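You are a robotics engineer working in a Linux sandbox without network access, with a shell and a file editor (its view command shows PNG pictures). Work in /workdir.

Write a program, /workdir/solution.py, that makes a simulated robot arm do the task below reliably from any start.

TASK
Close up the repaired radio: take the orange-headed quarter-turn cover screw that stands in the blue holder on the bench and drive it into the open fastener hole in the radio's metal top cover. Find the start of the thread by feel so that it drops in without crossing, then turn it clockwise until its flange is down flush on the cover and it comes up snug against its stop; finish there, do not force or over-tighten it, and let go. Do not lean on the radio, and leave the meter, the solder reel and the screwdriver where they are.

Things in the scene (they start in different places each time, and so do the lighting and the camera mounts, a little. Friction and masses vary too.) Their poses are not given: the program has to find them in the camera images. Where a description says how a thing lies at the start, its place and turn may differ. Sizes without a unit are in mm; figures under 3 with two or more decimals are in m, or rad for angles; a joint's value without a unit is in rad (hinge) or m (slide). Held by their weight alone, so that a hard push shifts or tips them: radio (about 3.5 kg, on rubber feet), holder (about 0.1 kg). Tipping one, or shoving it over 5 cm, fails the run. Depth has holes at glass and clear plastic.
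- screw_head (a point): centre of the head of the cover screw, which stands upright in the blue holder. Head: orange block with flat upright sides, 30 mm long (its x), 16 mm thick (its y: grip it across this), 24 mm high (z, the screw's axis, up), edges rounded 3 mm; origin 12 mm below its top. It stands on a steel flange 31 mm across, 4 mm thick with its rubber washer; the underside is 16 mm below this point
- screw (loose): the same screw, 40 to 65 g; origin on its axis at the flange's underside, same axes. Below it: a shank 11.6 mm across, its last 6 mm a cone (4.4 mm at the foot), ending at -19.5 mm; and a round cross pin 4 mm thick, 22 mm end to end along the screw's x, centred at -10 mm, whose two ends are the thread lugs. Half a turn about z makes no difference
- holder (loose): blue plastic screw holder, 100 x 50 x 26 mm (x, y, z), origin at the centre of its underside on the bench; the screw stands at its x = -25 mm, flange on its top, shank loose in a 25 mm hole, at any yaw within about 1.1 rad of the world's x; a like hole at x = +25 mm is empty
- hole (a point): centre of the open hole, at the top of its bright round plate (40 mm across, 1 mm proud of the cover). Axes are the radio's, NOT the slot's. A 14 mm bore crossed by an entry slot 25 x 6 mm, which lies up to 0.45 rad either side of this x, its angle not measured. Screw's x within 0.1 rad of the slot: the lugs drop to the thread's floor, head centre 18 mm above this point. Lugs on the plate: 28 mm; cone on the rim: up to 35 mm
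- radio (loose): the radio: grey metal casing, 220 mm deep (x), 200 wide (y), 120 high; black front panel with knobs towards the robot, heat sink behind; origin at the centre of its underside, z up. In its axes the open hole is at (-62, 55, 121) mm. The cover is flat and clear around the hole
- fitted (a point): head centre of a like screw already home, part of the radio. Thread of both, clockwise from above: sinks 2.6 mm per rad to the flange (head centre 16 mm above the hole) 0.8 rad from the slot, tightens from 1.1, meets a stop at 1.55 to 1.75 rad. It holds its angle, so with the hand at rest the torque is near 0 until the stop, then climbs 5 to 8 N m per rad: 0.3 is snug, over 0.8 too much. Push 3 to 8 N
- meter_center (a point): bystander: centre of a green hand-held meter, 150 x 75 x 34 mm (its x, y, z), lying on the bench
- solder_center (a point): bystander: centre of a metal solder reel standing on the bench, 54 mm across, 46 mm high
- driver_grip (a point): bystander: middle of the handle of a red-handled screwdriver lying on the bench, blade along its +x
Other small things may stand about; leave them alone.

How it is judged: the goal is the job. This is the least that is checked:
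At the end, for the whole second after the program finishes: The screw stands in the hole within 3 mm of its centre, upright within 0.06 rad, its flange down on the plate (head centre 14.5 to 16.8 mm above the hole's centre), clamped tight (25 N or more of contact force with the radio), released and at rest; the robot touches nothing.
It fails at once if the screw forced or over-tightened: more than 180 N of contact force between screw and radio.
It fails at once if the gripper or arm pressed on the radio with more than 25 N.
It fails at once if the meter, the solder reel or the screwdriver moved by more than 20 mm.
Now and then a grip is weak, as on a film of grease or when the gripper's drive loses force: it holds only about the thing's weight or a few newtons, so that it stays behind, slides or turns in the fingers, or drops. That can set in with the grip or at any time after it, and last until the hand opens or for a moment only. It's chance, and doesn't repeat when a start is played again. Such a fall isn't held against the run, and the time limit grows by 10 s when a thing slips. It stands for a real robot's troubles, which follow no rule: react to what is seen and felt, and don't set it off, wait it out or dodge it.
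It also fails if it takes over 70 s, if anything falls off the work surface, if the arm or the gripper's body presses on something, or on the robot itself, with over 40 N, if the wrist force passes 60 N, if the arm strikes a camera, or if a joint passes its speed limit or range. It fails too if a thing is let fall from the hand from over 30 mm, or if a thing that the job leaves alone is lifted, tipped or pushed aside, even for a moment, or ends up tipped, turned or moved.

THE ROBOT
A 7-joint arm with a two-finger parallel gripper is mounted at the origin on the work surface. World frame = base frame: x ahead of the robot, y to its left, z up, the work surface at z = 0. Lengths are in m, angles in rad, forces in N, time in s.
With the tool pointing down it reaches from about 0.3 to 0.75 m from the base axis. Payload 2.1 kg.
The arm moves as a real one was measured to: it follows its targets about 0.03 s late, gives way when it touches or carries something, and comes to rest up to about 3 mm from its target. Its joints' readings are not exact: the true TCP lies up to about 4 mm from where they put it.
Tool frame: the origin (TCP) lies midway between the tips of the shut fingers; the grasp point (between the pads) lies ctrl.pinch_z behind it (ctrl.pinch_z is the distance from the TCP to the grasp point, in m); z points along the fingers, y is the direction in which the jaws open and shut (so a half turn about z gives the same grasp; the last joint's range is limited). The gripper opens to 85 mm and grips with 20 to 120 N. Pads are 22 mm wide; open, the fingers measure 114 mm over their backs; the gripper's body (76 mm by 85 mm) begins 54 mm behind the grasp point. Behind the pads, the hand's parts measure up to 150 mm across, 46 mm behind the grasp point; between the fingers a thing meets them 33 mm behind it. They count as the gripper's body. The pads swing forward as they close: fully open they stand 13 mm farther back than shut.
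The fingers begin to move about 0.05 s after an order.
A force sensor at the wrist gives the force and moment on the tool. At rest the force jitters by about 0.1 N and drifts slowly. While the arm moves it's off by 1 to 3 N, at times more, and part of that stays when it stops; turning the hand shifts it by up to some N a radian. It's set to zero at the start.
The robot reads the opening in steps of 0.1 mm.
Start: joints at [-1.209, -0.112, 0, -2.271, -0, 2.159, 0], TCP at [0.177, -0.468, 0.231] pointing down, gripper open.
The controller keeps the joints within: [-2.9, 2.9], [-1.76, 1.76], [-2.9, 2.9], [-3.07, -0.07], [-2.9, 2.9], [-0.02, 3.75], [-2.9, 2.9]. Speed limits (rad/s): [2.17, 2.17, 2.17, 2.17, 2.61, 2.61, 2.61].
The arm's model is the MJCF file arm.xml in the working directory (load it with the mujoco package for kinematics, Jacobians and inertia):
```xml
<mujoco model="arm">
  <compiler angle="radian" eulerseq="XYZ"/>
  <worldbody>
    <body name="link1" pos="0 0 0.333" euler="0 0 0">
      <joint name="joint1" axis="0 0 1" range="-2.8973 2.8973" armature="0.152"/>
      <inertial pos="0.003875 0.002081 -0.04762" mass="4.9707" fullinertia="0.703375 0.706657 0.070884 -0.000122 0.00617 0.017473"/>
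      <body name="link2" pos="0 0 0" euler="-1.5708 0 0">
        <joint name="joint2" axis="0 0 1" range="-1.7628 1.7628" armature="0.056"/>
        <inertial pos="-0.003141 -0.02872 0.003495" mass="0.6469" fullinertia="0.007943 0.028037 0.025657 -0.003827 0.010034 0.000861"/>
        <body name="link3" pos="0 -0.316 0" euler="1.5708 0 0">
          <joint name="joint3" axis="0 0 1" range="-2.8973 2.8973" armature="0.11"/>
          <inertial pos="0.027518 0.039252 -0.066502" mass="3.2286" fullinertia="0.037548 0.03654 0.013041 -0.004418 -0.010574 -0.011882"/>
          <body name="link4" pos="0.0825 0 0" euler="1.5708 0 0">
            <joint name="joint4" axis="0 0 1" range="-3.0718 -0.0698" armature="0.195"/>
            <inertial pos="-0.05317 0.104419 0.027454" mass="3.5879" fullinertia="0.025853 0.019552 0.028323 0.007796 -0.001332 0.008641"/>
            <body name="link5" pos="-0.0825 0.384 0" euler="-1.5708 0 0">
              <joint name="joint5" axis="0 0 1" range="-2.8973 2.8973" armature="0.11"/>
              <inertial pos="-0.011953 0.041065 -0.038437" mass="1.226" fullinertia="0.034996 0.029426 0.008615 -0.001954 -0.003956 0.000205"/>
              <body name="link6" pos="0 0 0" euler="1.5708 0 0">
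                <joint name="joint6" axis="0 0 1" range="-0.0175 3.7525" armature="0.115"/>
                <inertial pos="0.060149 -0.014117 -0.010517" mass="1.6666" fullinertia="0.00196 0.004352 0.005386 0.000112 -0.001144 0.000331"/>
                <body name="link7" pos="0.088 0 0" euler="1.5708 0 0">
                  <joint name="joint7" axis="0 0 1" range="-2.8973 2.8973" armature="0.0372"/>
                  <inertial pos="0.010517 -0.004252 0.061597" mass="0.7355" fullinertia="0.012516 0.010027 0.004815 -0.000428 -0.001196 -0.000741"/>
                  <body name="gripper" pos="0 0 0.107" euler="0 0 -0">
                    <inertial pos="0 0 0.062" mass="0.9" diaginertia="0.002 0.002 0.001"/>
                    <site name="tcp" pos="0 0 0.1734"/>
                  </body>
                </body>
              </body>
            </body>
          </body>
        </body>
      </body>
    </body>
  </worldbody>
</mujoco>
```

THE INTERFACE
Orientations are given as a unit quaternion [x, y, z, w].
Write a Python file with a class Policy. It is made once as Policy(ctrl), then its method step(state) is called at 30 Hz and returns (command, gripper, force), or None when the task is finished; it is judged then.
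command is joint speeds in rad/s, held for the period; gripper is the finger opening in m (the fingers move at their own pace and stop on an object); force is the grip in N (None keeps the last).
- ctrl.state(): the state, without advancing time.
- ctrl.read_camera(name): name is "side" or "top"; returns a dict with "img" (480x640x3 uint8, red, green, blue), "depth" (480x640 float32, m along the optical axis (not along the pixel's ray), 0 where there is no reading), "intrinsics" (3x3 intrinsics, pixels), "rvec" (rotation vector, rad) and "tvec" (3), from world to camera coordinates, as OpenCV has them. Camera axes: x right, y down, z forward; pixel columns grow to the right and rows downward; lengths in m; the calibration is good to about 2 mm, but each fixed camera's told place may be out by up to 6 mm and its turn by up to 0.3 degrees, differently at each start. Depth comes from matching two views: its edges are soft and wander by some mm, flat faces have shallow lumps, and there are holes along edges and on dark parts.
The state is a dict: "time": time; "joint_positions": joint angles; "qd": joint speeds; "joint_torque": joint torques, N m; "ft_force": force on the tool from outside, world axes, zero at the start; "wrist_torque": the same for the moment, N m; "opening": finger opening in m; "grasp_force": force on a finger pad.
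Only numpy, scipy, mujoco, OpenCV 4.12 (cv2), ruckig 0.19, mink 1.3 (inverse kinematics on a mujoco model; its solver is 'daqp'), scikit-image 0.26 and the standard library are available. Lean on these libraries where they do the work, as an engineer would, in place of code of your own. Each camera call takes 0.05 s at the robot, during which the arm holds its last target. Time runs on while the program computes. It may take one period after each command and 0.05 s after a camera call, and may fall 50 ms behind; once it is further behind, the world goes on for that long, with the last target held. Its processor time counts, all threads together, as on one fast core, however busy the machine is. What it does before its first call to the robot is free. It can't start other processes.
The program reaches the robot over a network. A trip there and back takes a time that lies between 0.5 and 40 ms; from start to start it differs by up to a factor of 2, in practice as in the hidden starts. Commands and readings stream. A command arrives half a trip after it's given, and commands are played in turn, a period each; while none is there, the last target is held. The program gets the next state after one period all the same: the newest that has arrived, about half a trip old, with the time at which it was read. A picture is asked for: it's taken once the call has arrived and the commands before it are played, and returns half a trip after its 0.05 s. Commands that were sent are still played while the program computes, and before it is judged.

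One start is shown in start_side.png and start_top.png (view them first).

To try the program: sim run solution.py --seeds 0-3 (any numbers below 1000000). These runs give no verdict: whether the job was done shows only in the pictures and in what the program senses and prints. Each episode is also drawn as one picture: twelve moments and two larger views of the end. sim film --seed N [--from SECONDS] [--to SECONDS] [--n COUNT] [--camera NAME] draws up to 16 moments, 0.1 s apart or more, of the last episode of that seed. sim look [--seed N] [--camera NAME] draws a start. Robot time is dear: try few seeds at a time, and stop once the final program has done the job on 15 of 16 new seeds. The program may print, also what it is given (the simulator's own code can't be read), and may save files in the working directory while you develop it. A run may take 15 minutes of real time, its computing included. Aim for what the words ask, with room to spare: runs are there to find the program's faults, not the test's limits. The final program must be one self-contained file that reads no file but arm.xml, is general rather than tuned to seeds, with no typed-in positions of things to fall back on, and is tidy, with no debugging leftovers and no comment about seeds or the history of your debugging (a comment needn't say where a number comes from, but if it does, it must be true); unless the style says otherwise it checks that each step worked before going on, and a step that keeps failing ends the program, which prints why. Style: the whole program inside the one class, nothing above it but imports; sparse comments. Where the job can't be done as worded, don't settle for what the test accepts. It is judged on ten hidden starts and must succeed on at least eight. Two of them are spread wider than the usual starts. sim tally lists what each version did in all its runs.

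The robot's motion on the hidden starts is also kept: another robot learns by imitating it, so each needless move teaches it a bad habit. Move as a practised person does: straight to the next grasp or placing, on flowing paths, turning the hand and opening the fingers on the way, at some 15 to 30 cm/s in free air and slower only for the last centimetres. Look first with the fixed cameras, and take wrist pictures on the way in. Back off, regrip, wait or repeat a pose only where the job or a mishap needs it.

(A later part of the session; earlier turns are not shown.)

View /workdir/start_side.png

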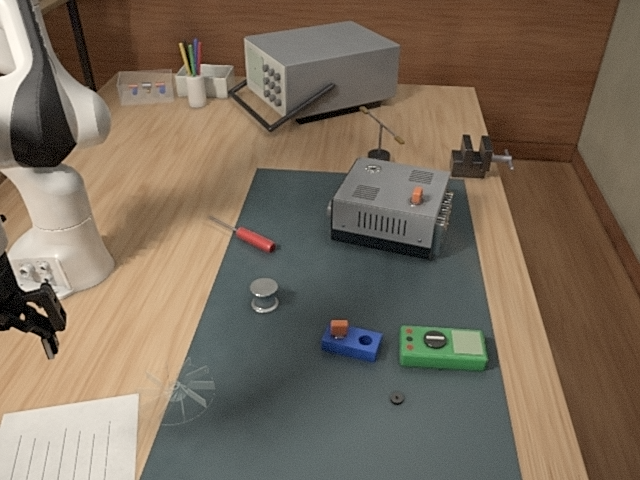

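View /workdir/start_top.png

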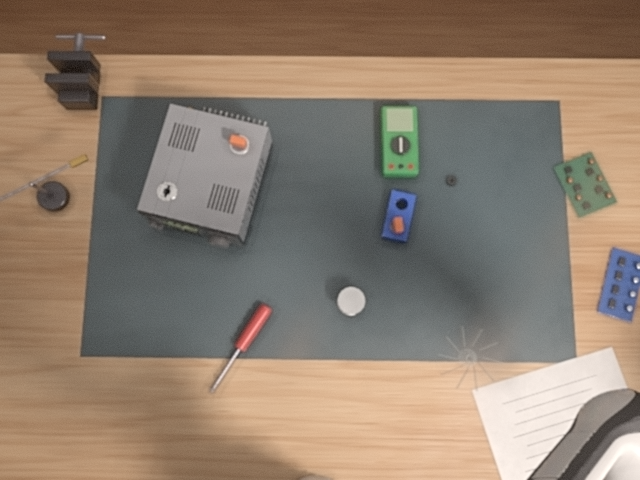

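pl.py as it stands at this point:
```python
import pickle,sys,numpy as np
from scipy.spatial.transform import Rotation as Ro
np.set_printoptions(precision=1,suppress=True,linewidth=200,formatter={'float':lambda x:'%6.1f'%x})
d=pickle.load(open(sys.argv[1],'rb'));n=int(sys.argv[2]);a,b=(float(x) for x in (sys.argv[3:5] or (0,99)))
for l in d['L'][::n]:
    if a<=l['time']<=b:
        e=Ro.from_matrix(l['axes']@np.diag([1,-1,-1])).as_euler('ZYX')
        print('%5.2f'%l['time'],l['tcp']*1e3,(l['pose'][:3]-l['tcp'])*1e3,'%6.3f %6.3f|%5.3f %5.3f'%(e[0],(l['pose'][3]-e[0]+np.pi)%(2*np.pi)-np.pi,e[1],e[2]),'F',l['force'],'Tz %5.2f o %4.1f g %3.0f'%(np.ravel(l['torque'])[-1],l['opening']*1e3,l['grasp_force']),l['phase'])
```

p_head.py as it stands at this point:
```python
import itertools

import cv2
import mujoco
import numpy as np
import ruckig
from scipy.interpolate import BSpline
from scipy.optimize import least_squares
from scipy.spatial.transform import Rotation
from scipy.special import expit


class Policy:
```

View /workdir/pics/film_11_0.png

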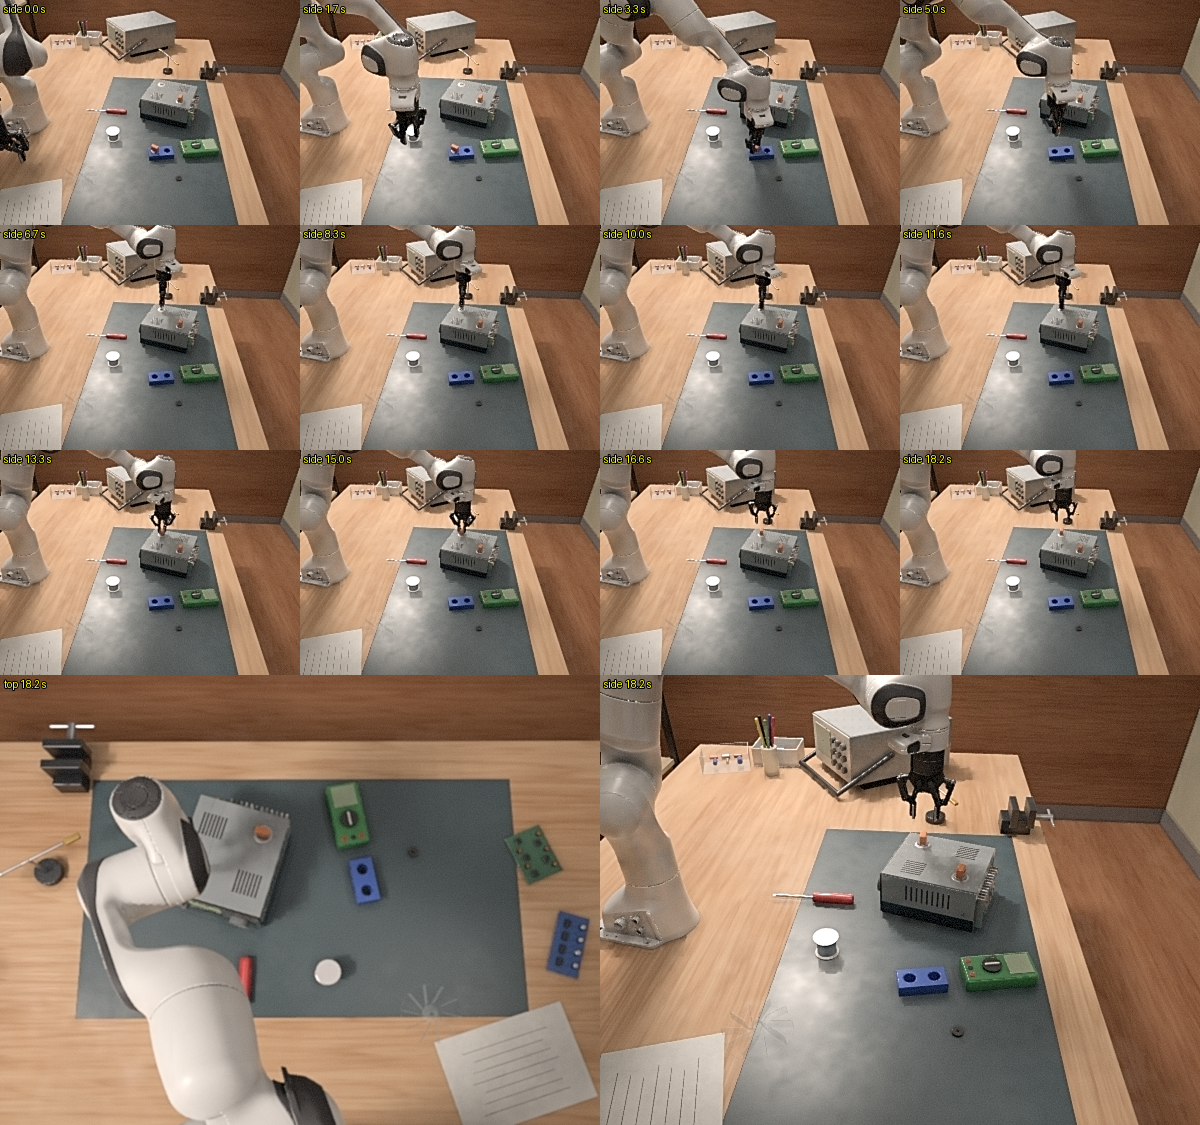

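```bash
cd /workdir; cat > v3.py <<'E'
import pickle,sys,numpy as np,cv2
rows=[]
for f in sys.argv[1:]:
    d=pickle.load(open(f,'rb'));row=[]
    for n,i,c in d['F'][2:]:
        if n!='side':continue
        R,o=d['mounts'][n];p=d['L'][min(i,len(d['L'])-1)]['tcp']
        x=c['intrinsics']@(R@(p-o));u,v=(x[:2]/x[2]).round().astype(int)
        im=cv2.resize(c['img'][v-30:v+30,u-30:u+30,::-1],None,fx=7,fy=7,interpolation=cv2.INTER_NEAREST)
        cv2.circle(im,tuple(((x[:2]/x[2]-[u,v]+30.5)*7).astype(int)),3,(0,255,0),-1);row.append(im)
    rows.append(np.vstack((row+[row[0]*0]*3)[:3]))
cv2.imwrite('pics/a.png',np.hstack(rows))
E
python v3.py log/21641*; python pl.py log/21641_3411.pkl 2 2.9 5;python pl.py log/21641_3408.pkl 4 11 16
```

View /workdir/pics/a.png

```text
 2.94 [ 599.6 -160.6   35.0] [  -0.1    0.2    0.0] -1.064  0.001|0.002 0.002 F [  -0.1   -0.0   -0.3] Tz  0.01 o 45.0 g   0 settle
 3.01 [ 599.6 -160.6   35.0] [  -0.1    0.2    0.0] -1.064  0.001|0.002 0.002 F [   0.1   -0.2   -0.4] Tz  0.00 o 45.0 g   0 settle
 3.08 [ 599.6 -160.6   35.0] [  -0.1    0.2    0.0] -1.064  0.001|0.002 0.002 F [  -0.0   -0.2   -0.2] Tz  0.01 o 45.0 g   0 settle
 3.14 [ 599.6 -160.6   35.0] [  -0.1    0.2    0.0] -1.064  0.001|0.002 0.002 F [  -0.1   -0.4   -0.3] Tz -0.00 o 45.0 g   0 settle
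 3.21 [ 599.6 -160.6   35.0] [  -0.1    0.2    0.0] -1.064  0.001|0.002 0.002 F [   0.1   -0.4   -0.4] Tz  0.00 o 45.0 g   0 settle
 3.27 [ 599.6 -160.6   35.0] [  -0.1    0.2    0.0] -1.064  0.001|0.002 0.002 F [  -0.1   -0.3   -0.3] Tz -0.01 o 45.0 g   0 settle
 3.34 [ 599.6 -160.6   35.0] [  -0.1    0.2    0.0] -1.064  0.001|0.002 0.002 F [   0.4   -0.4    0.0] Tz  0.01 o 45.0 g   0 close
 3.41 [ 599.6 -160.6   35.0] [  -0.1    0.2    0.0] -1.064  0.001|0.002 0.002 F [   0.3    0.1   -0.1] Tz  0.01 o 42.6 g   0 close
 3.48 [ 599.6 -160.6   35.0] [  -0.1    0.2    0.0] -1.064  0.001|0.002 0.002 F [   0.1   -0.2   -0.0] Tz  0.01 o 33.0 g   0 close
 3.54 [ 599.6 -160.6   35.0] [  -0.1    0.2    0.0] -1.064  0.001|0.002 0.002 F [  -0.5   -0.2    0.3] Tz  0.01 o 22.9 g   0 close
 3.61 [ 599.8 -160.6   35.2] [  -0.3    0.1   -0.2] -1.064  0.000|0.001 0.002 F [  -0.3   -0.2    1.2] Tz  0.02 o 15.8 g  56 close
 3.67 [ 599.9 -160.5   35.3] [  -0.4    0.1   -0.3] -1.064  0.001|0.001 0.002 F [   0.4   -0.4    0.2] Tz  0.02 o 15.8 g  56 close
 3.74 [ 599.9 -160.5   35.3] [  -0.4    0.1   -0.3] -1.064  0.001|0.001 0.002 F [   0.5   -0.4   -0.0] Tz  0.01 o 15.8 g  56 close
 3.81 [ 599.9 -160.5   35.3] [  -0.4    0.1   -0.3] -1.064  0.001|0.001 0.002 F [   0.4   -0.1   -0.0] Tz  0.01 o 15.8 g  56 close
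 3.88 [ 599.9 -160.5   35.3] [  -0.4    0.1   -0.3] -1.064  0.001|0.001 0.002 F [   0.3   -0.1    0.1] Tz -0.00 o 15.8 g  56 close
 3.94 [ 599.9 -160.5   35.3] [  -0.4    0.1   -0.3] -1.064  0.001|0.001 0.002 F [   0.7    0.0    0.3] Tz  0.01 o 15.8 g  56 close
 4.01 [ 599.9 -160.5   35.3] [  -0.4    0.1   -0.3] -1.064  0.001|0.001 0.002 F [   0.7   -0.3    0.2] Tz -0.00 o 15.8 g  56 close
 4.08 [ 599.9 -160.5   35.3] [  -0.4    0.1   -0.3] -1.064  0.001|0.001 0.002 F [   0.4   -0.3    0.1] Tz  0.01 o 15.8 g  56 close
 4.14 [ 599.9 -160.5   35.3] [  -0.4    0.1   -0.3] -1.064  0.001|0.001 0.002 F [   0.2   -0.3    0.2] Tz  0.01 o 15.8 g  56 close
 4.21 [ 599.9 -160.5   35.3] [  -0.4    0.1   -0.3] -1.064  0.001|0.001 0.002 F [   0.3   -0.1    0.3] Tz  0.01 o 15.8 g  56 carry
 4.36 [ 599.9 -160.5   35.3] [  -0.4    0.1    0.2] -1.064  0.001|0.001 0.002 F [   0.4   -0.3    0.2] Tz -0.00 o 15.8 g  56 carry
 4.42 [ 599.9 -160.5   35.3] [  -0.4    0.1    1.9] -1.064  0.001|0.001 0.002 F [   0.1   -0.4    0.4] Tz  0.00 o 15.8 g  56 carry
 4.49 [ 600.1 -160.6   35.4] [  -0.5    0.2    5.5] -1.064  0.001|0.001 0.002 F [   0.1    0.2   -0.5] Tz  0.01 o 15.8 g  56 carry
 4.56 [ 600.5 -160.8   36.8] [  -1.0    0.4   10.8] -1.064  0.001|-0.000 0.003 F [   0.5    0.1   -1.7] Tz -0.00 o 15.8 g  56 carry
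 4.62 [ 601.0 -161.1   41.3] [  -1.4    0.8   16.0] -1.064  0.001|-0.002 0.004 F [  -0.1   -0.9   -1.8] Tz -0.00 o 15.8 g  56 carry
 4.69 [ 601.2 -161.7   50.1] [  -1.7    1.7   20.0] -1.064  0.001|-0.004 0.003 F [   0.2   -0.7   -0.9] Tz -0.01 o 15.8 g  56 carry
 4.76 [ 601.4 -162.1   63.1] [  -1.8    3.0   22.5] -1.064  0.003|-0.006 0.002 F [   1.0   -0.1   -1.5] Tz -0.01 o 15.8 g  56 carry
 4.83 [ 601.5 -161.5   79.1] [  -1.9    4.3   23.6] -1.064  0.007|-0.007 0.003 F [   0.7    0.9   -2.1] Tz -0.00 o 15.8 g  56 carry
 4.89 [ 601.4 -160.0   97.1] [  -1.8    6.2   23.8] -1.061  0.010|-0.007 0.003 F [   0.3   -1.9   -0.9] Tz -0.01 o 15.8 g  56 carry
 4.96 [ 601.4 -157.2  115.8] [  -1.6    8.8   22.8] -1.054  0.014|-0.007 0.003 F [  -1.3   -1.3   -2.0] Tz  0.00 o 15.8 g  56 carry
11.07 [ 506.9  109.5  132.6] [  -1.2    0.5   -3.0]  0.101  0.000|-0.002 0.001 F [   0.1   -1.4    4.9] Tz -0.00 o 14.7 g  60 down
11.20 [ 506.9  109.5  132.6] [  -1.2    0.5   -3.0]  0.101  0.000|-0.002 0.001 F [   0.2   -1.4    4.8] Tz  0.01 o 14.7 g  60 down
11.33 [ 506.9  109.4  132.5] [  -1.3    0.6   -3.0]  0.066 -0.071|-0.002 0.001 F [  -0.5    1.3    4.7] Tz  0.03 o 14.7 g  60 turn
11.47 [ 507.0  109.5  132.3] [  -1.4    0.5   -3.0] -0.044 -0.067|-0.002 0.002 F [   0.7   -0.5    3.7] Tz  0.00 o 14.7 g  60 turn
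11.60 [ 507.0  109.4  132.2] [  -1.3    0.6   -3.1] -0.151 -0.067|-0.002 0.002 F [  -1.1   -0.7    4.2] Tz  0.02 o 14.7 g  60 turn
11.73 [ 507.1  109.4  131.9] [  -1.4    0.6   -3.0] -0.258 -0.067|-0.002 0.002 F [   0.3   -1.1    4.3] Tz  0.01 o 14.7 g  60 turn
11.87 [ 507.0  109.3  131.5] [  -1.4    0.6   -2.7] -0.365 -0.067|-0.001 0.002 F [  -0.5   -1.0    4.8] Tz  0.00 o 14.7 g  60 turn
12.00 [ 507.0  109.2  131.3] [  -1.3    0.6   -2.7] -0.471 -0.067|-0.001 0.002 F [   1.3   -2.0    2.9] Tz  0.01 o 14.7 g  60 turn
12.13 [ 507.0  109.2  131.1] [  -1.4    0.7   -2.9] -0.578 -0.067|-0.000 0.002 F [   0.2   -0.9    3.5] Tz  0.00 o 14.7 g  60 turn
12.27 [ 507.1  109.2  130.9] [  -1.4    0.7   -2.9] -0.685 -0.067|-0.000 0.002 F [  -0.1    0.4    4.0] Tz  0.02 o 14.7 g  60 turn
12.40 [ 507.1  109.2  130.8] [  -1.4    0.6   -2.9] -0.791 -0.067|-0.000 0.003 F [   0.1   -1.1    5.4] Tz  0.02 o 14.7 g  60 turn
12.53 [ 507.2  109.2  130.8] [  -1.5    0.6   -2.8] -0.898 -0.067|0.000 0.003 F [  -0.5   -0.9    5.1] Tz  0.04 o 14.7 g  60 turn
12.67 [ 507.2  109.3  130.8] [  -1.5    0.6   -2.7] -1.004 -0.067|0.000 0.003 F [   0.3   -0.8    5.6] Tz  0.03 o 14.7 g  60 turn
12.80 [ 507.2  109.3  130.8] [  -1.5    0.6   -2.7] -1.111 -0.067|0.001 0.003 F [   0.1   -1.0    4.2] Tz  0.04 o 14.7 g  60 turn
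12.93 [ 507.1  109.3  130.8] [  -1.5    0.6   -2.8] -1.211 -0.019|0.001 0.003 F [   0.2   -1.3    5.3] Tz  0.01 o 14.7 g  60 turn
13.07 [ 507.1  109.3  130.8] [  -1.5    0.5   -2.7] -1.242 -0.022|0.001 0.003 F [  -0.6   -1.4    5.1] Tz  0.08 o 14.7 g  60 turn
13.20 [ 507.1  109.3  130.8] [  -1.5    0.5   -2.6] -1.275 -0.022|0.001 0.003 F [  -1.2   -1.6    5.5] Tz  0.08 o 14.7 g  60 turn
13.33 [ 507.1  109.2  130.8] [  -1.5    0.5   -2.6] -1.308 -0.022|0.001 0.003 F [  -0.5   -1.2    4.9] Tz  0.09 o 14.7 g  60 turn
13.47 [ 507.1  109.2  130.8] [  -1.5    0.5   -2.5] -1.341 -0.022|0.001 0.002 F [  -1.0   -1.8    5.4] Tz  0.11 o 14.7 g  60 turn
13.60 [ 507.1  109.2  130.7] [  -1.6    0.4   -2.5] -1.375 -0.022|0.001 0.002 F [  -1.1   -1.8    4.8] Tz  0.11 o 14.7 g  60 turn
13.73 [ 507.1  109.2  130.7] [  -1.6    0.4   -2.6] -1.408 -0.022|0.001 0.002 F [  -0.7   -1.0    4.5] Tz  0.11 o 14.7 g  60 turn
13.87 [ 507.2  109.2  130.7] [  -1.6    0.4   -2.9] -1.441 -0.022|0.001 0.003 F [  -0.1   -0.9    4.3] Tz  0.11 o 14.7 g  60 turn
14.00 [ 507.3  109.2  130.7] [  -1.7    0.4   -3.0] -1.475 -0.022|0.002 0.003 F [  -0.1   -1.4    4.7] Tz  0.12 o 14.7 g  59 turn
14.13 [ 507.4  109.2  130.7] [  -1.9    0.4   -3.1] -1.508 -0.022|0.002 0.004 F [  -0.0   -1.2    4.4] Tz  0.13 o 14.7 g  59 turn
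14.27 [ 507.5  109.2  130.7] [  -2.0    0.4   -3.0] -1.541 -0.023|0.002 0.004 F [   0.1   -1.5    4.7] Tz  0.16 o 14.7 g  59 turn
14.40 [ 507.5  109.2  130.7] [  -2.0    0.4   -3.1] -1.573 -0.023|0.002 0.004 F [  -0.0   -1.1    4.9] Tz  0.24 o 14.7 g  59 turn
14.53 [ 507.5  109.2  130.7] [  -2.0    0.4   -3.3] -1.606 -0.024|0.002 0.004 F [  -0.3   -1.0    4.6] Tz  0.33 o 14.7 g  59 turn
14.67 [ 507.5  109.3  130.7] [  -2.0    0.3   -3.3] -1.635 -0.003|0.002 0.004 F [  -0.2   -1.8    5.7] Tz  0.36 o 14.7 g  59 rest
14.80 [ 507.5  109.3  130.7] [  -2.0    0.3   -3.3] -1.636 -0.003|0.002 0.004 F [  -0.5   -1.5    5.5] Tz  0.38 o 14.7 g  59 rest
14.93 [ 507.5  109.3  130.7] [  -2.0    0.3   -3.3] -1.636 -0.003|0.002 0.004 F [  -0.5   -1.6    5.8] Tz  0.38 o 14.7 g  59 rest
15.07 [ 507.5  109.3  130.7] [  -2.0    0.3   -3.3] -1.636 -0.003|0.002 0.004 F [  -0.4   -1.6    5.7] Tz  0.39 o 14.7 g  59 rest
15.20 [ 507.5  109.3  130.7] [  -2.0    0.3   -3.3] -1.636 -0.003|0.002 0.004 F [  -0.2   -1.8    5.6] Tz  0.39 o 14.7 g  59 open
15.33 [ 506.8  109.4  129.9] [  -1.3    0.2   -2.5] -1.638 -0.001|0.002 0.002 F [  -0.8   -1.5    0.8] Tz  0.01 o 20.7 g   0 open
15.47 [ 505.5  109.6  127.0] [   0.1    0.0    0.4] -1.639  0.000|0.002 -0.001 F [  -0.6   -1.1    0.2] Tz  0.01 o 40.5 g   0 open
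15.60 [ 506.0  109.6  127.2] [  -0.5   -0.0    0.2] -1.639  0.000|0.002 0.000 F [  -0.7   -1.1    0.4] Tz  0.01 o 45.0 g   0 open
15.73 [ 506.0  109.6  127.2] [  -0.5   -0.0    0.2] -1.639  0.000|0.002 0.000 F [  -0.7   -0.8    0.3] Tz  0.00 o 45.0 g   0 open
15.87 [ 506.0  109.6  127.2] [  -0.5   -0.0    0.7] -1.639  0.000|0.002 0.000 F [  -0.8   -1.2    0.3] Tz -0.01 o 45.0 g   0 open
16.00 [ 506.3  109.7  127.5] [  -0.8   -0.1    5.8] -1.639  0.000|0.002 0.001 F [  -0.9   -1.5    0.0] Tz -0.01 o 45.0 g   0 open
```

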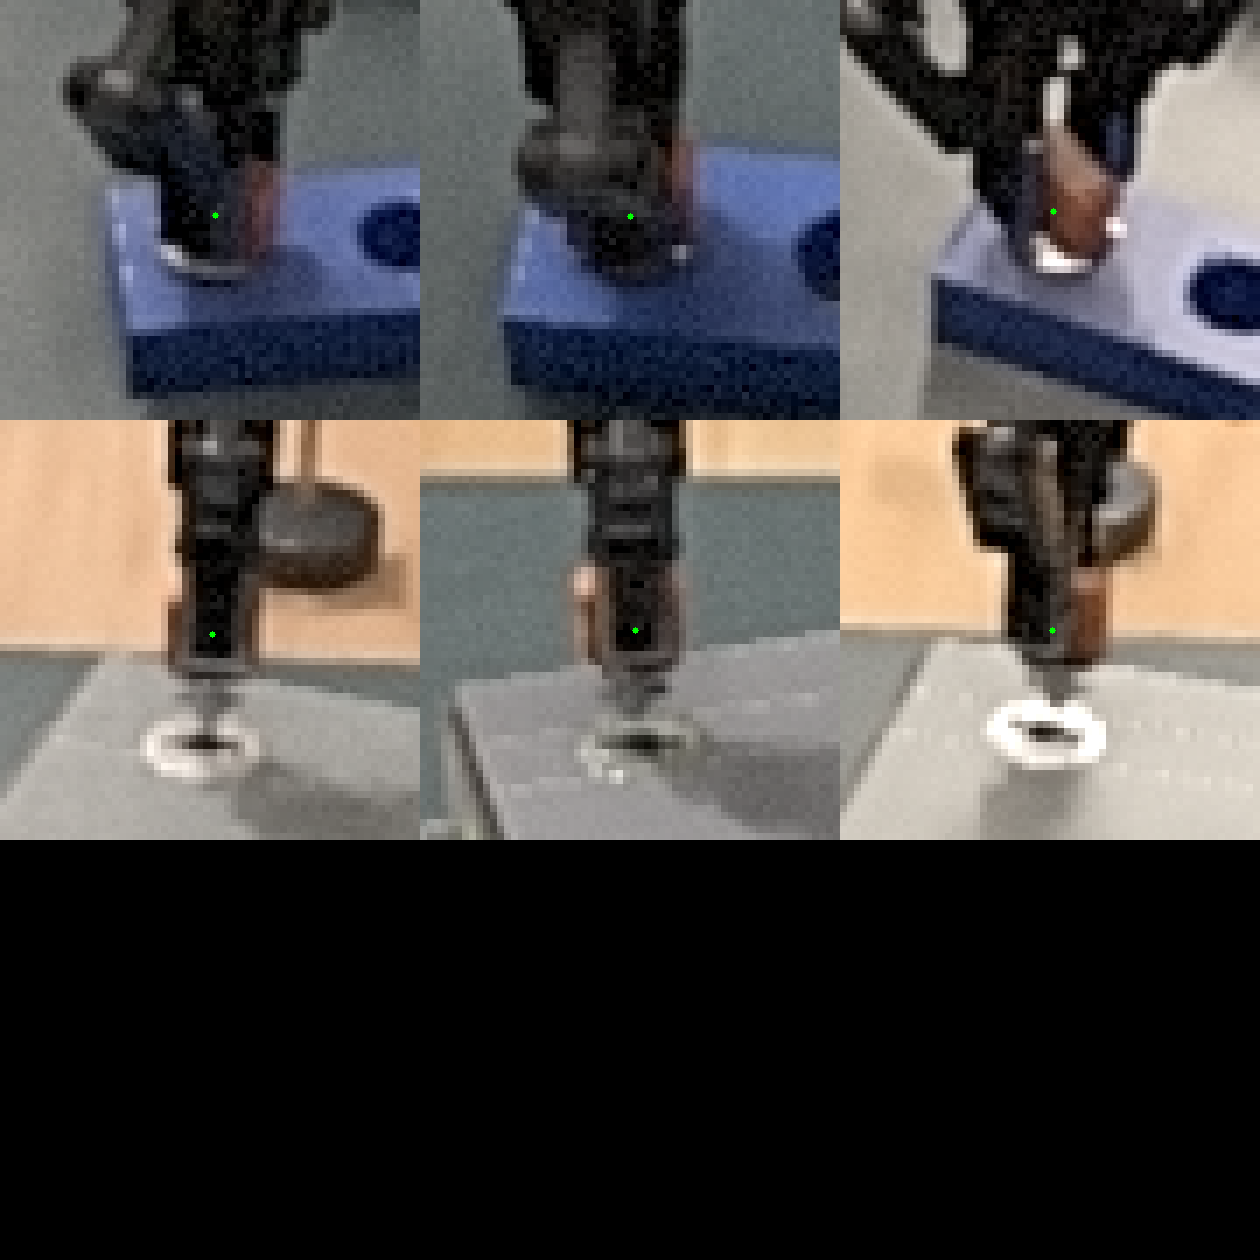

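```bash
cd /workdir; sed -i 's/^import mujoco/import mink\nimport mujoco/' p_head.py
cat > p_main.py <<'E'
    """Takes the cover screw from its holder, seats it by feel and turns it snug.

    The job is a generator that yields once per control period. It steers
    self.pose, the hand's target: x, y, z of the TCP, then yaw, pitch and roll
    away from pointing straight down.
    """

    class Failure(Exception):
        """The job cannot go on."""

    class Mishap(Exception):
        """A step went wrong; the screw has to be found and taken anew."""

    DT = 1 / 30
    DOWN = np.diag([1.0, -1.0, -1.0])
    UP = np.array([0, 0, 1.0, 0, 0, 0])

    COVER_Z = 0.120
    HOLE_IN_RADIO = np.array([-0.062, 0.055, 0.001])
    HEAD_IN_HOLDER = 0.042
    # Height of the head's centre above the hole.
    ON_FOOT, ON_LUGS, ON_THREAD, HOME = 0.0355, 0.028, 0.018, 0.016
    # The head is this box, grown by its 3 mm rounding.
    HEAD_CORE = np.array(list(itertools.product((-0.012, 0.012), (-0.005, 0.005), (-0.012, 0.009))))
    NORMALS = np.array([np.cos(np.arange(72) * np.pi / 36), np.sin(np.arange(72) * np.pi / 36)])

    OPEN, GRIP, GRIP_DEPTH = 0.045, 60.0, 0.007
    CARRY_Z = 0.225
    PUSH, SNUG = 5.0, 0.30

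    def __init__(self, ctrl):
        self.ctrl = ctrl
        self.model = mujoco.MjModel.from_xml_path("arm.xml")
        self.model.jnt_range[:] += [0.04, -0.04]
        self.arm = mink.Configuration(self.model)
        self.limits = [mink.ConfigurationLimit(self.model)]
        self.hand_task = mink.FrameTask("tcp", "site", position_cost=1.0, orientation_cost=0.3)
        self.elbow_task = mink.PostureTask(self.model, cost=[0, 0, 0.005, 0, 0, 0, 0])
        self.elbow_task.set_target(np.zeros(7))
        self.mounts = {}
        self.q = self.pose = None
        self.opening = self.OPEN
        self.tare = np.zeros(4)
        self.program = self.job()

    def step(self, state):
        self.state = state
        self.arm.update(np.array(state["joint_positions"]))
        hand = self.arm.get_transform_frame_to_world("tcp", "site")
        self.tcp, self.axes = hand.translation().copy(), hand.rotation().as_matrix()
        self.wrench = np.r_[state["ft_force"], state["wrist_torque"][2]]
        self.force, self.torque = (self.wrench - self.tare)[:3], (self.wrench - self.tare)[3]
        if self.q is None:
            self.q = np.array(state["joint_positions"])
            self.pose = np.r_[self.tcp, Rotation.from_matrix(self.axes @ self.DOWN).as_euler("ZYX")]
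        try:
            next(self.program)
        except StopIteration:
            return None
        except self.Failure as failure:
            print("Stopped:", failure)
            return None
        speed = (self.joints_for(self.pose, self.q) - self.q) / self.DT
        speed /= max(1.0, (abs(speed) / [1.7, 1.7, 1.7, 1.7, 2.1, 2.1, 2.1]).max())
        self.q = self.q + speed * self.DT
        return speed, self.opening, self.GRIP

    # ---- the job ----

    def job(self):
        head, yaw = self.survey()
        try:
            yield from self.pick(head, yaw)
            yield from self.carry()
            yield from self.seat()
            yield from self.tighten()
            yield from self.let_go()
            self.look('side')
        except self.Mishap as e:
            print('MISHAP',self.state['time'],e)
            yield from self.let_go()
            yield from self.travel(np.r_[self.pose[:2],.25,self.pose[3:]],np.r_[.2,-.45,.25,-1.2,0,0])
            yield from self.wait(.3)
            self.look('side');self.look('top')

    def survey(self):
        """Finds the hole and the screw, and splits the cameras' disagreement between them."""
        top, side = self.look("top"), self.look("side")
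        self.radio, self.radio_yaw = self.find_radio(top)
        self.hole, self.slot = self.find_hole(top)
        fits = [self.fit_head(top, np.r_[spot[:2], self.HEAD_IN_HOLDER], np.arange(12) * np.pi / 12)
                for spot in self.orange_spots(top) if spot[2] < 0.08]
        if not fits or min(fit[2] for fit in fits) > 30:
            raise self.Failure("no screw is seen in the holder")
        head, yaw, _ = min(fits, key=lambda fit: fit[2])
        shift = (self.fit_head(side, head, [yaw])[0] - head) / 2
        if np.linalg.norm(shift) < 0.010:
            self.mounts["top"][1][:] += shift
            self.mounts["side"][1][:] -= shift
            head, self.hole, self.radio = head + shift, self.hole + shift, self.radio + shift
        print(head,yaw,self.hole,self.slot,shift)
        return head, yaw

    def pick(self, head, yaw):
        # The last joint stands at about the bearing less the hand's yaw; it must have room for the whole turn.
        bearing = np.arctan2(self.hole[1], self.hole[0])
        self.entry_yaw = bearing + 0.75 + self.wrap(self.slot - bearing - 0.75)
        options = [a for a in yaw + np.pi * np.arange(-2, 3) if abs(np.arctan2(head[1], head[0]) - a) < 2.7]
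        yaw = min(options, key=lambda a: abs(a - self.pose[3]) + 1.1 * abs(a - self.entry_yaw))
        grasp = np.r_[head - [0, 0, self.GRIP_DEPTH], yaw, 0, 0]
        self.opening = self.OPEN
        yield from self.travel(grasp + 0.14 * self.UP, grasp + 0.06 * self.UP, grasp)
        yield from self.close(0.016)
        self.held = head - self.tcp

    def close(self, width):
        for _ in range(3):
            self.opening = 0.0
            recent = []
            while len(recent) < 45 and not (len(recent) > 5 and np.ptp(recent[-3:]) < 0.0003):
                yield
                recent.append(self.state["opening"])
            if abs(self.state["opening"] - width) > 0.004:
                raise self.Mishap("the fingers did not close on the head")
            if self.state["grasp_force"] > 0.4 * self.GRIP:
                self.width = self.state["opening"]
                return
            print("weak close",self.state['time'])
            yield from self.open(width + 0.010)
        raise self.Failure("the gripper does not build up its force")

    def open(self, width):
        self.opening = width
        for _ in range(30):
            yield
            if self.state["opening"] > width - 0.004:
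                return
        raise self.Failure("the fingers do not open")

    def lost(self):
        return self.state["opening"] < 0.008

    def carry(self):
        hover = np.r_[self.hole + [0, 0, self.ON_FOOT + 0.014 - self.held[2]], self.entry_yaw, 0, 0]
        rise, over = self.pose.copy(), hover.copy()
        rise[2] = over[2] = self.CARRY_Z + 0.01
        yield from self.travel(self.pose + 0.07 * self.UP, rise, over, hover + 0.025 * self.UP, hover,
                               end_speed=0.03, until=self.lost)
        if self.lost():
            raise self.Mishap("the screw slipped out of the fingers")
        readings = []
        for _ in range(9):
            self.pose[2] -= 0.027 * self.DT
            yield
            readings.append(self.wrench)
        self.tare = np.median(readings[3:], axis=0)
        yield

    def height(self):
        """Height of the held head above the hole, unless it has slid in the fingers."""
        return self.tcp[2] + self.held[2] - self.hole[2]

    def comply(self, push=PUSH, fixed=None):
        """One period of pressing down while giving way sideways, except along the direction fixed."""
        if self.lost():
            raise self.Mishap("the screw slipped out of the fingers")
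        down = 0.002 * (push - self.force[2]) + 0.010 * np.clip(2.0 - self.force[2], 0, 1)
        self.pose[2] -= np.clip(down, -0.03, 0.02) * self.DT
        side = self.force[:2] if fixed is None else self.force[:2] - fixed * (fixed @ self.force[:2])
        size = np.linalg.norm(side) + 1e-9
        self.pose[:2] += side / size * np.clip(0.0025 * (size - 1.3), 0, 0.015) * self.DT
        yield

    def press(self):
        """Lowers the screw until it rests on something."""
        levels = []
        for _ in range(120):
            yield from self.comply()
            levels = levels + [self.height()] if self.force[2] > 2.5 else []
            needed = 3 if self.height() < self.ON_THREAD + 0.002 else 10
            if len(levels) >= needed and np.ptp(levels[-needed:]) < 0.0003:
                print('rest %.2f %.1f'%(self.state['time'],self.height()*1e3))
                return
            if self.height() < self.HOME - 0.008:
                break
        raise self.Mishap("the screw met no support")

    def feel_for_bore(self):
        """Slides the tip across the slot, then along it, until it sinks or is held all round."""
        level = self.height()
        along, across = self.turned(self.slot)[:2, :2].T
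        for direction in (across, along, across):
            centre, walls = self.tcp[:2].copy(), []
            for heading in (direction, -direction):
                for _ in range(75):
                    self.pose[:2] += heading * 0.018 * self.DT
                    yield from self.comply(4.0, heading)
                    if self.height() < level - 0.0025:
                        self.pose[:2] = self.tcp[:2]
                        return False
                    if self.force[:2] @ heading < -6.5:
                        walls.append(self.tcp[:2].copy())
                        break
                    if (self.tcp[:2] - centre) @ heading > 0.011:
                        break
            print('walls',walls,centre)
            centre = np.mean(walls, axis=0) if len(walls) == 2 else centre
            yield from self.travel(np.r_[centre, self.pose[2:]], speed=0.04)
            if len(walls) == 2 and direction is along:
                return True
        raise self.Mishap("the bore was not found")

    def feel_for_slot(self):
        """Turns the lugs to and fro on the plate, backwards first, until they drop or meet the slot's side."""
        level = self.height()
        for offset in (0.25, -0.3, 0.5, -0.55):
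            goal = self.entry_yaw + offset
            while abs(goal - self.pose[3]) > 1e-6:
                self.pose[3] += np.clip(goal - self.pose[3], -0.45 * self.DT, 0.45 * self.DT)
                yield from self.comply()
                if self.height() < level - 0.0015 or self.torque * np.sign(offset) < -0.15:
                    self.pose[3] -= 0.03 * np.sign(offset)
                    self.entry_yaw = self.pose[3]
                    return
        raise self.Mishap("the lugs did not find the slot")

    def seat(self):
        yield from self.press()
        for _ in range(3):
            if self.height() < self.ON_LUGS + 0.002:
                break
            in_bore = yield from self.feel_for_bore()
            yield from self.press()
            if in_bore:
                break
        if self.height() > self.ON_THREAD + 0.003:
            yield from self.feel_for_slot()
            yield from self.press()

    def tighten(self):
        """Turns clockwise until the torque stays snug with the hand at rest."""
        rate = 0.0
        for _ in range(300):
            turn = self.entry_yaw - self.pose[3]
            if self.state["opening"] > self.width + 0.003:
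                raise self.Mishap("the head turned in the fingers")
            if turn > 2.1:
                raise self.Mishap("the screw met no stop")
            if self.torque > self.SNUG - 0.02:
                rate, torques = 0.0, []
                for _ in range(6):
                    yield from self.comply()
                    torques.append(self.torque)
                print('snug %.2f turn %.2f T %.2f H %.1f'%(self.state['time'],turn,np.mean(torques[3:]),self.height()*1e3))
                if np.mean(torques[3:]) > self.SNUG - 0.03:
                    if turn < 1.3:
                        raise self.Mishap("the screw jammed before its stop")
                    return
            wanted = min(np.interp(turn, [1.1, 1.45], [1.2, 0.4]), np.interp(self.torque, [0.14, 0.26], [1.2, 0.2]))
            rate = min(wanted, rate + 5.0 * self.DT)
            self.pose[3] -= rate * self.DT
            yield from self.comply()
        raise self.Mishap("the screw did not come up snug")

    def let_go(self):
        self.pose[:3] = self.tcp
        yield from self.open(self.state["opening"] + 0.018)
        self.opening = max(self.opening, self.OPEN)
        yield from self.travel(self.pose + 0.06 * self.UP)

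    # ---- motion ----

    def joints_for(self, pose, q, rounds=2):
        rotation = mink.SO3.from_matrix(self.turned(*pose[3:]) @ self.DOWN)
        self.hand_task.set_target(mink.SE3.from_rotation_and_translation(rotation, pose[:3]))
        self.arm.update(q)
        for _ in range(rounds):
            move = mink.solve_ik(self.arm, [self.hand_task, self.elbow_task], 1.0, "daqp", 1e-4, limits=self.limits)
            self.arm.integrate_inplace(move, 1.0)
        return self.arm.q

    def travel(self, *via, speed=0.28, end_speed=0.0, until=lambda: False):
        """Follows a spline shaped by the via poses to the last one; brakes once until() holds."""
        points = np.array([self.pose, *via])
        degree = min(3, len(via))
        knots = np.r_[[0] * degree, np.linspace(0, 1, len(points) - degree + 1), [1] * degree]
        path = BSpline(knots, points, degree)(np.linspace(0, 1, 400))
        steps = np.linalg.norm(np.diff(path, axis=0) * [1, 1, 1, 0.14, 0.2, 0.2], axis=1)
        along = np.r_[0, np.cumsum(steps)]
        timer, now, later = ruckig.Ruckig(1, self.DT), ruckig.InputParameter(1), ruckig.OutputParameter(1)
        now.target_position, now.target_velocity = [along[-1]], [end_speed]
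        now.max_velocity, now.max_acceleration, now.max_jerk = [speed], [0.7], [2.5]
        result = ruckig.Result.Working
        while result == ruckig.Result.Working:
            if until():
                now.control_interface, now.target_velocity = ruckig.ControlInterface.Velocity, [0.0]
                now.max_acceleration, now.max_jerk = [1.5], [12.0]
            result = timer.update(now, later)
            later.pass_to_input(now)
            self.pose = np.array([np.interp(later.new_position[0], along, column) for column in path.T])
            yield

    def wait(self, seconds):
        for _ in range(round(seconds / self.DT)):
            yield

E
cat p_head.py p_main.py p_vis.py p_dev.py > dev.py; sim run dev.py --seeds 3-14 | grep -v drawn
```

```text
seed 3: ran (13.02 s)
  peaks (forces smoothed over 0.04 s; joint_speed as a share of its limit): {'wrist_N': 7.95, 'joint_speed': 0.46}
  printed:
    log/21803_6175.pkl
    [ 0.43459643 -0.18666012  0.042     ] 0.6672650456975533 [0.45692498 0.28914658 0.121     ] 0.31801082090889976 [0.00036069 0.00436934 0.        ]
    rest 8.08 18.5
    snug 10.48 turn 1.73 T 0.30 H 16.6
seed 4: ran (12.03 s)
  peaks (forces smoothed over 0.04 s; joint_speed as a share of its limit): {'wrist_N': 5.76, 'joint_speed': 0.47}
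  printed:
    log/21803_6169.pkl
    [ 0.46849265 -0.30716545  0.042     ] -0.24883538971721464 [0.52163276 0.12216194 0.121     ] -0.36828597968384646 [ 6.93967252e-04 -1.19857768e-03  5.55111512e-17]
    rest 7.24 18.1
    snug 9.51 turn 1.68 T 0.28 H 16.1
seed 5: ran (12.08 s)
  peaks (forces smoothed over 0.04 s; joint_speed as a share of its limit): {'wrist_N': 4.69, 'joint_speed': 0.46}
  printed:
    log/21803_6171.pkl
    [ 0.37781328 -0.27959829  0.042     ] -0.7785035818667443 [0.46958908 0.17016733 0.121     ] -0.21537272808177943 [-3.16628515e-04 -1.64409833e-03  5.55111512e-17]
    rest 7.15 18.3
    snug 9.55 turn 1.72 T 0.31 H 16.5
seed 6: ran (17.39 s)
  peaks (forces smoothed over 0.04 s; joint_speed as a share of its limit): {'wrist_N': 8.67, 'joint_speed': 0.46}
  printed:
    log/21803_6173.pkl
    [ 0.45719892 -0.23205893  0.042     ] 0.29772059151000807 [0.42969142 0.15454878 0.121     ] -0.5127273658060081 [0.0006165  0.00081589 0.        ]
    rest 7.03 35.2
    walls [array([0.42916186, 0.15113211])] [0.43089307 0.15461254]
    rest 9.90 32.3
    walls [array([0.43118349, 0.15272972]), array([0.43189076, 0.1460604 ])] [0.43076475 0.1522148 ]
    rest 12.47 18.0
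    snug 14.87 turn 1.73 T 0.27 H 16.2
seed 7: ran (12.56 s)
  peaks (forces smoothed over 0.04 s; joint_speed as a share of its limit): {'wrist_N': 5.62, 'joint_speed': 0.46}
  printed:
    log/21819_6481.pkl
    [ 0.50256813 -0.20259514  0.042     ] 0.03668456689161648 [0.55686841 0.22941851 0.121     ] -0.36441096063400424 [0.00085692 0.00222275 0.        ]
    rest 7.57 18.5
    snug 10.03 turn 1.75 T 0.30 H 16.5
seed 8: ran (12.59 s)
  peaks (forces smoothed over 0.04 s; joint_speed as a share of its limit): {'wrist_N': 4.61, 'joint_speed': 0.47}
  printed:
    log/21820_6534.pkl
    [ 0.55447629 -0.32155964  0.042     ] 0.2776938909936344 [0.55659075 0.10067131 0.121     ] 0.27905074195042423 [ 0.00050742 -0.00063325  0.        ]
    rest 7.67 17.2
    snug 10.07 turn 1.72 T 0.29 H 12.7
seed 9: ran (12.32 s)
  peaks (forces smoothed over 0.04 s; joint_speed as a share of its limit): {'wrist_N': 4.76, 'joint_speed': 0.46}
  printed:
    log/21821_6587.pkl
    [ 0.5442997  -0.20976606  0.042     ] -0.2857547498371442 [0.55728039 0.14046217 0.121     ] -0.28566837160969927 [-4.37058366e-03 -4.29017442e-05  0.00000000e+00]
    rest 7.38 18.2
    snug 9.78 turn 1.73 T 0.30 H 16.3
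seed 10: ran (12.32 s)
  peaks (forces smoothed over 0.04 s; joint_speed as a share of its limit): {'wrist_N': 5.02, 'joint_speed': 0.46}
  printed:
    log/21827_6839.pkl
    [ 0.45737741 -0.23167428  0.042     ] 0.1167605429381231 [0.51774372 0.19940246 0.121     ] -0.1643526308381551 [-4.87579334e-05  4.19421758e-03  0.00000000e+00]
    rest 7.42 18.4
    snug 9.78 turn 1.72 T 0.29 H 16.4
seed 11: ran (12.18 s)
  peaks (forces smoothed over 0.04 s; joint_speed as a share of its limit): {'wrist_N': 4.99, 'joint_speed': 0.47}
  printed:
    log/21836_6992.pkl
    [ 0.44359204 -0.24885814  0.042     ] -0.5145634251440789 [0.4409601  0.15336583 0.121     ] -0.19053523509516723 [ 0.0015508  -0.00206782  0.        ]
    rest 7.22 18.1
    snug 9.65 turn 1.75 T 0.27 H 16.2
seed 12: ran (15.4 s)
  peaks (forces smoothed over 0.04 s; joint_speed as a share of its limit): {'wrist_N': 8.49, 'joint_speed': 0.46}
  printed:
    log/21839_7164.pkl
    [ 0.5643952  -0.18379978  0.042     ] 0.5286958558810224 [0.57446643 0.25092821 0.121     ] -0.4890996784896031 [-0.00093441  0.00256997  0.        ]
    rest 7.68 33.0
    walls [array([0.57681838, 0.25244634]), array([0.57576736, 0.25041049])] [0.57620248 0.25147669]
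    rest 10.45 18.4
    snug 12.88 turn 1.74 T 0.27 H 16.5
seed 13: ran (13.62 s)
  peaks (forces smoothed over 0.04 s; joint_speed as a share of its limit): {'wrist_N': 6.19, 'joint_speed': 0.46}
  printed:
    log/21840_7195.pkl
    [ 0.46712872 -0.1312178   0.042     ] 0.023246155018927128 [0.55775142 0.27224792 0.121     ] -0.5100027167187782 [ 2.34542759e-04 -2.92080974e-03  5.55111512e-17]
    rest 8.68 18.7
    snug 11.11 turn 1.74 T 0.28 H 16.9
seed 14: ran (14.14 s)
  peaks (forces smoothed over 0.04 s; joint_speed as a share of its limit): {'wrist_N': 6.04, 'joint_speed': 0.46}
  printed:
    log/21843_7445.pkl
    [ 0.42510071 -0.34444769  0.042     ] -0.4721382476087772 [0.44157802 0.03706138 0.121     ] 0.3645233990001173 [ 0.00040896 -0.00330493  0.        ]
    rest 6.32 34.9
    rest 8.95 17.9
    snug 11.38 turn 1.75 T 0.26 H 15.9
    snug 11.62 turn 1.75 T 0.30 H 15.9
12 run
```

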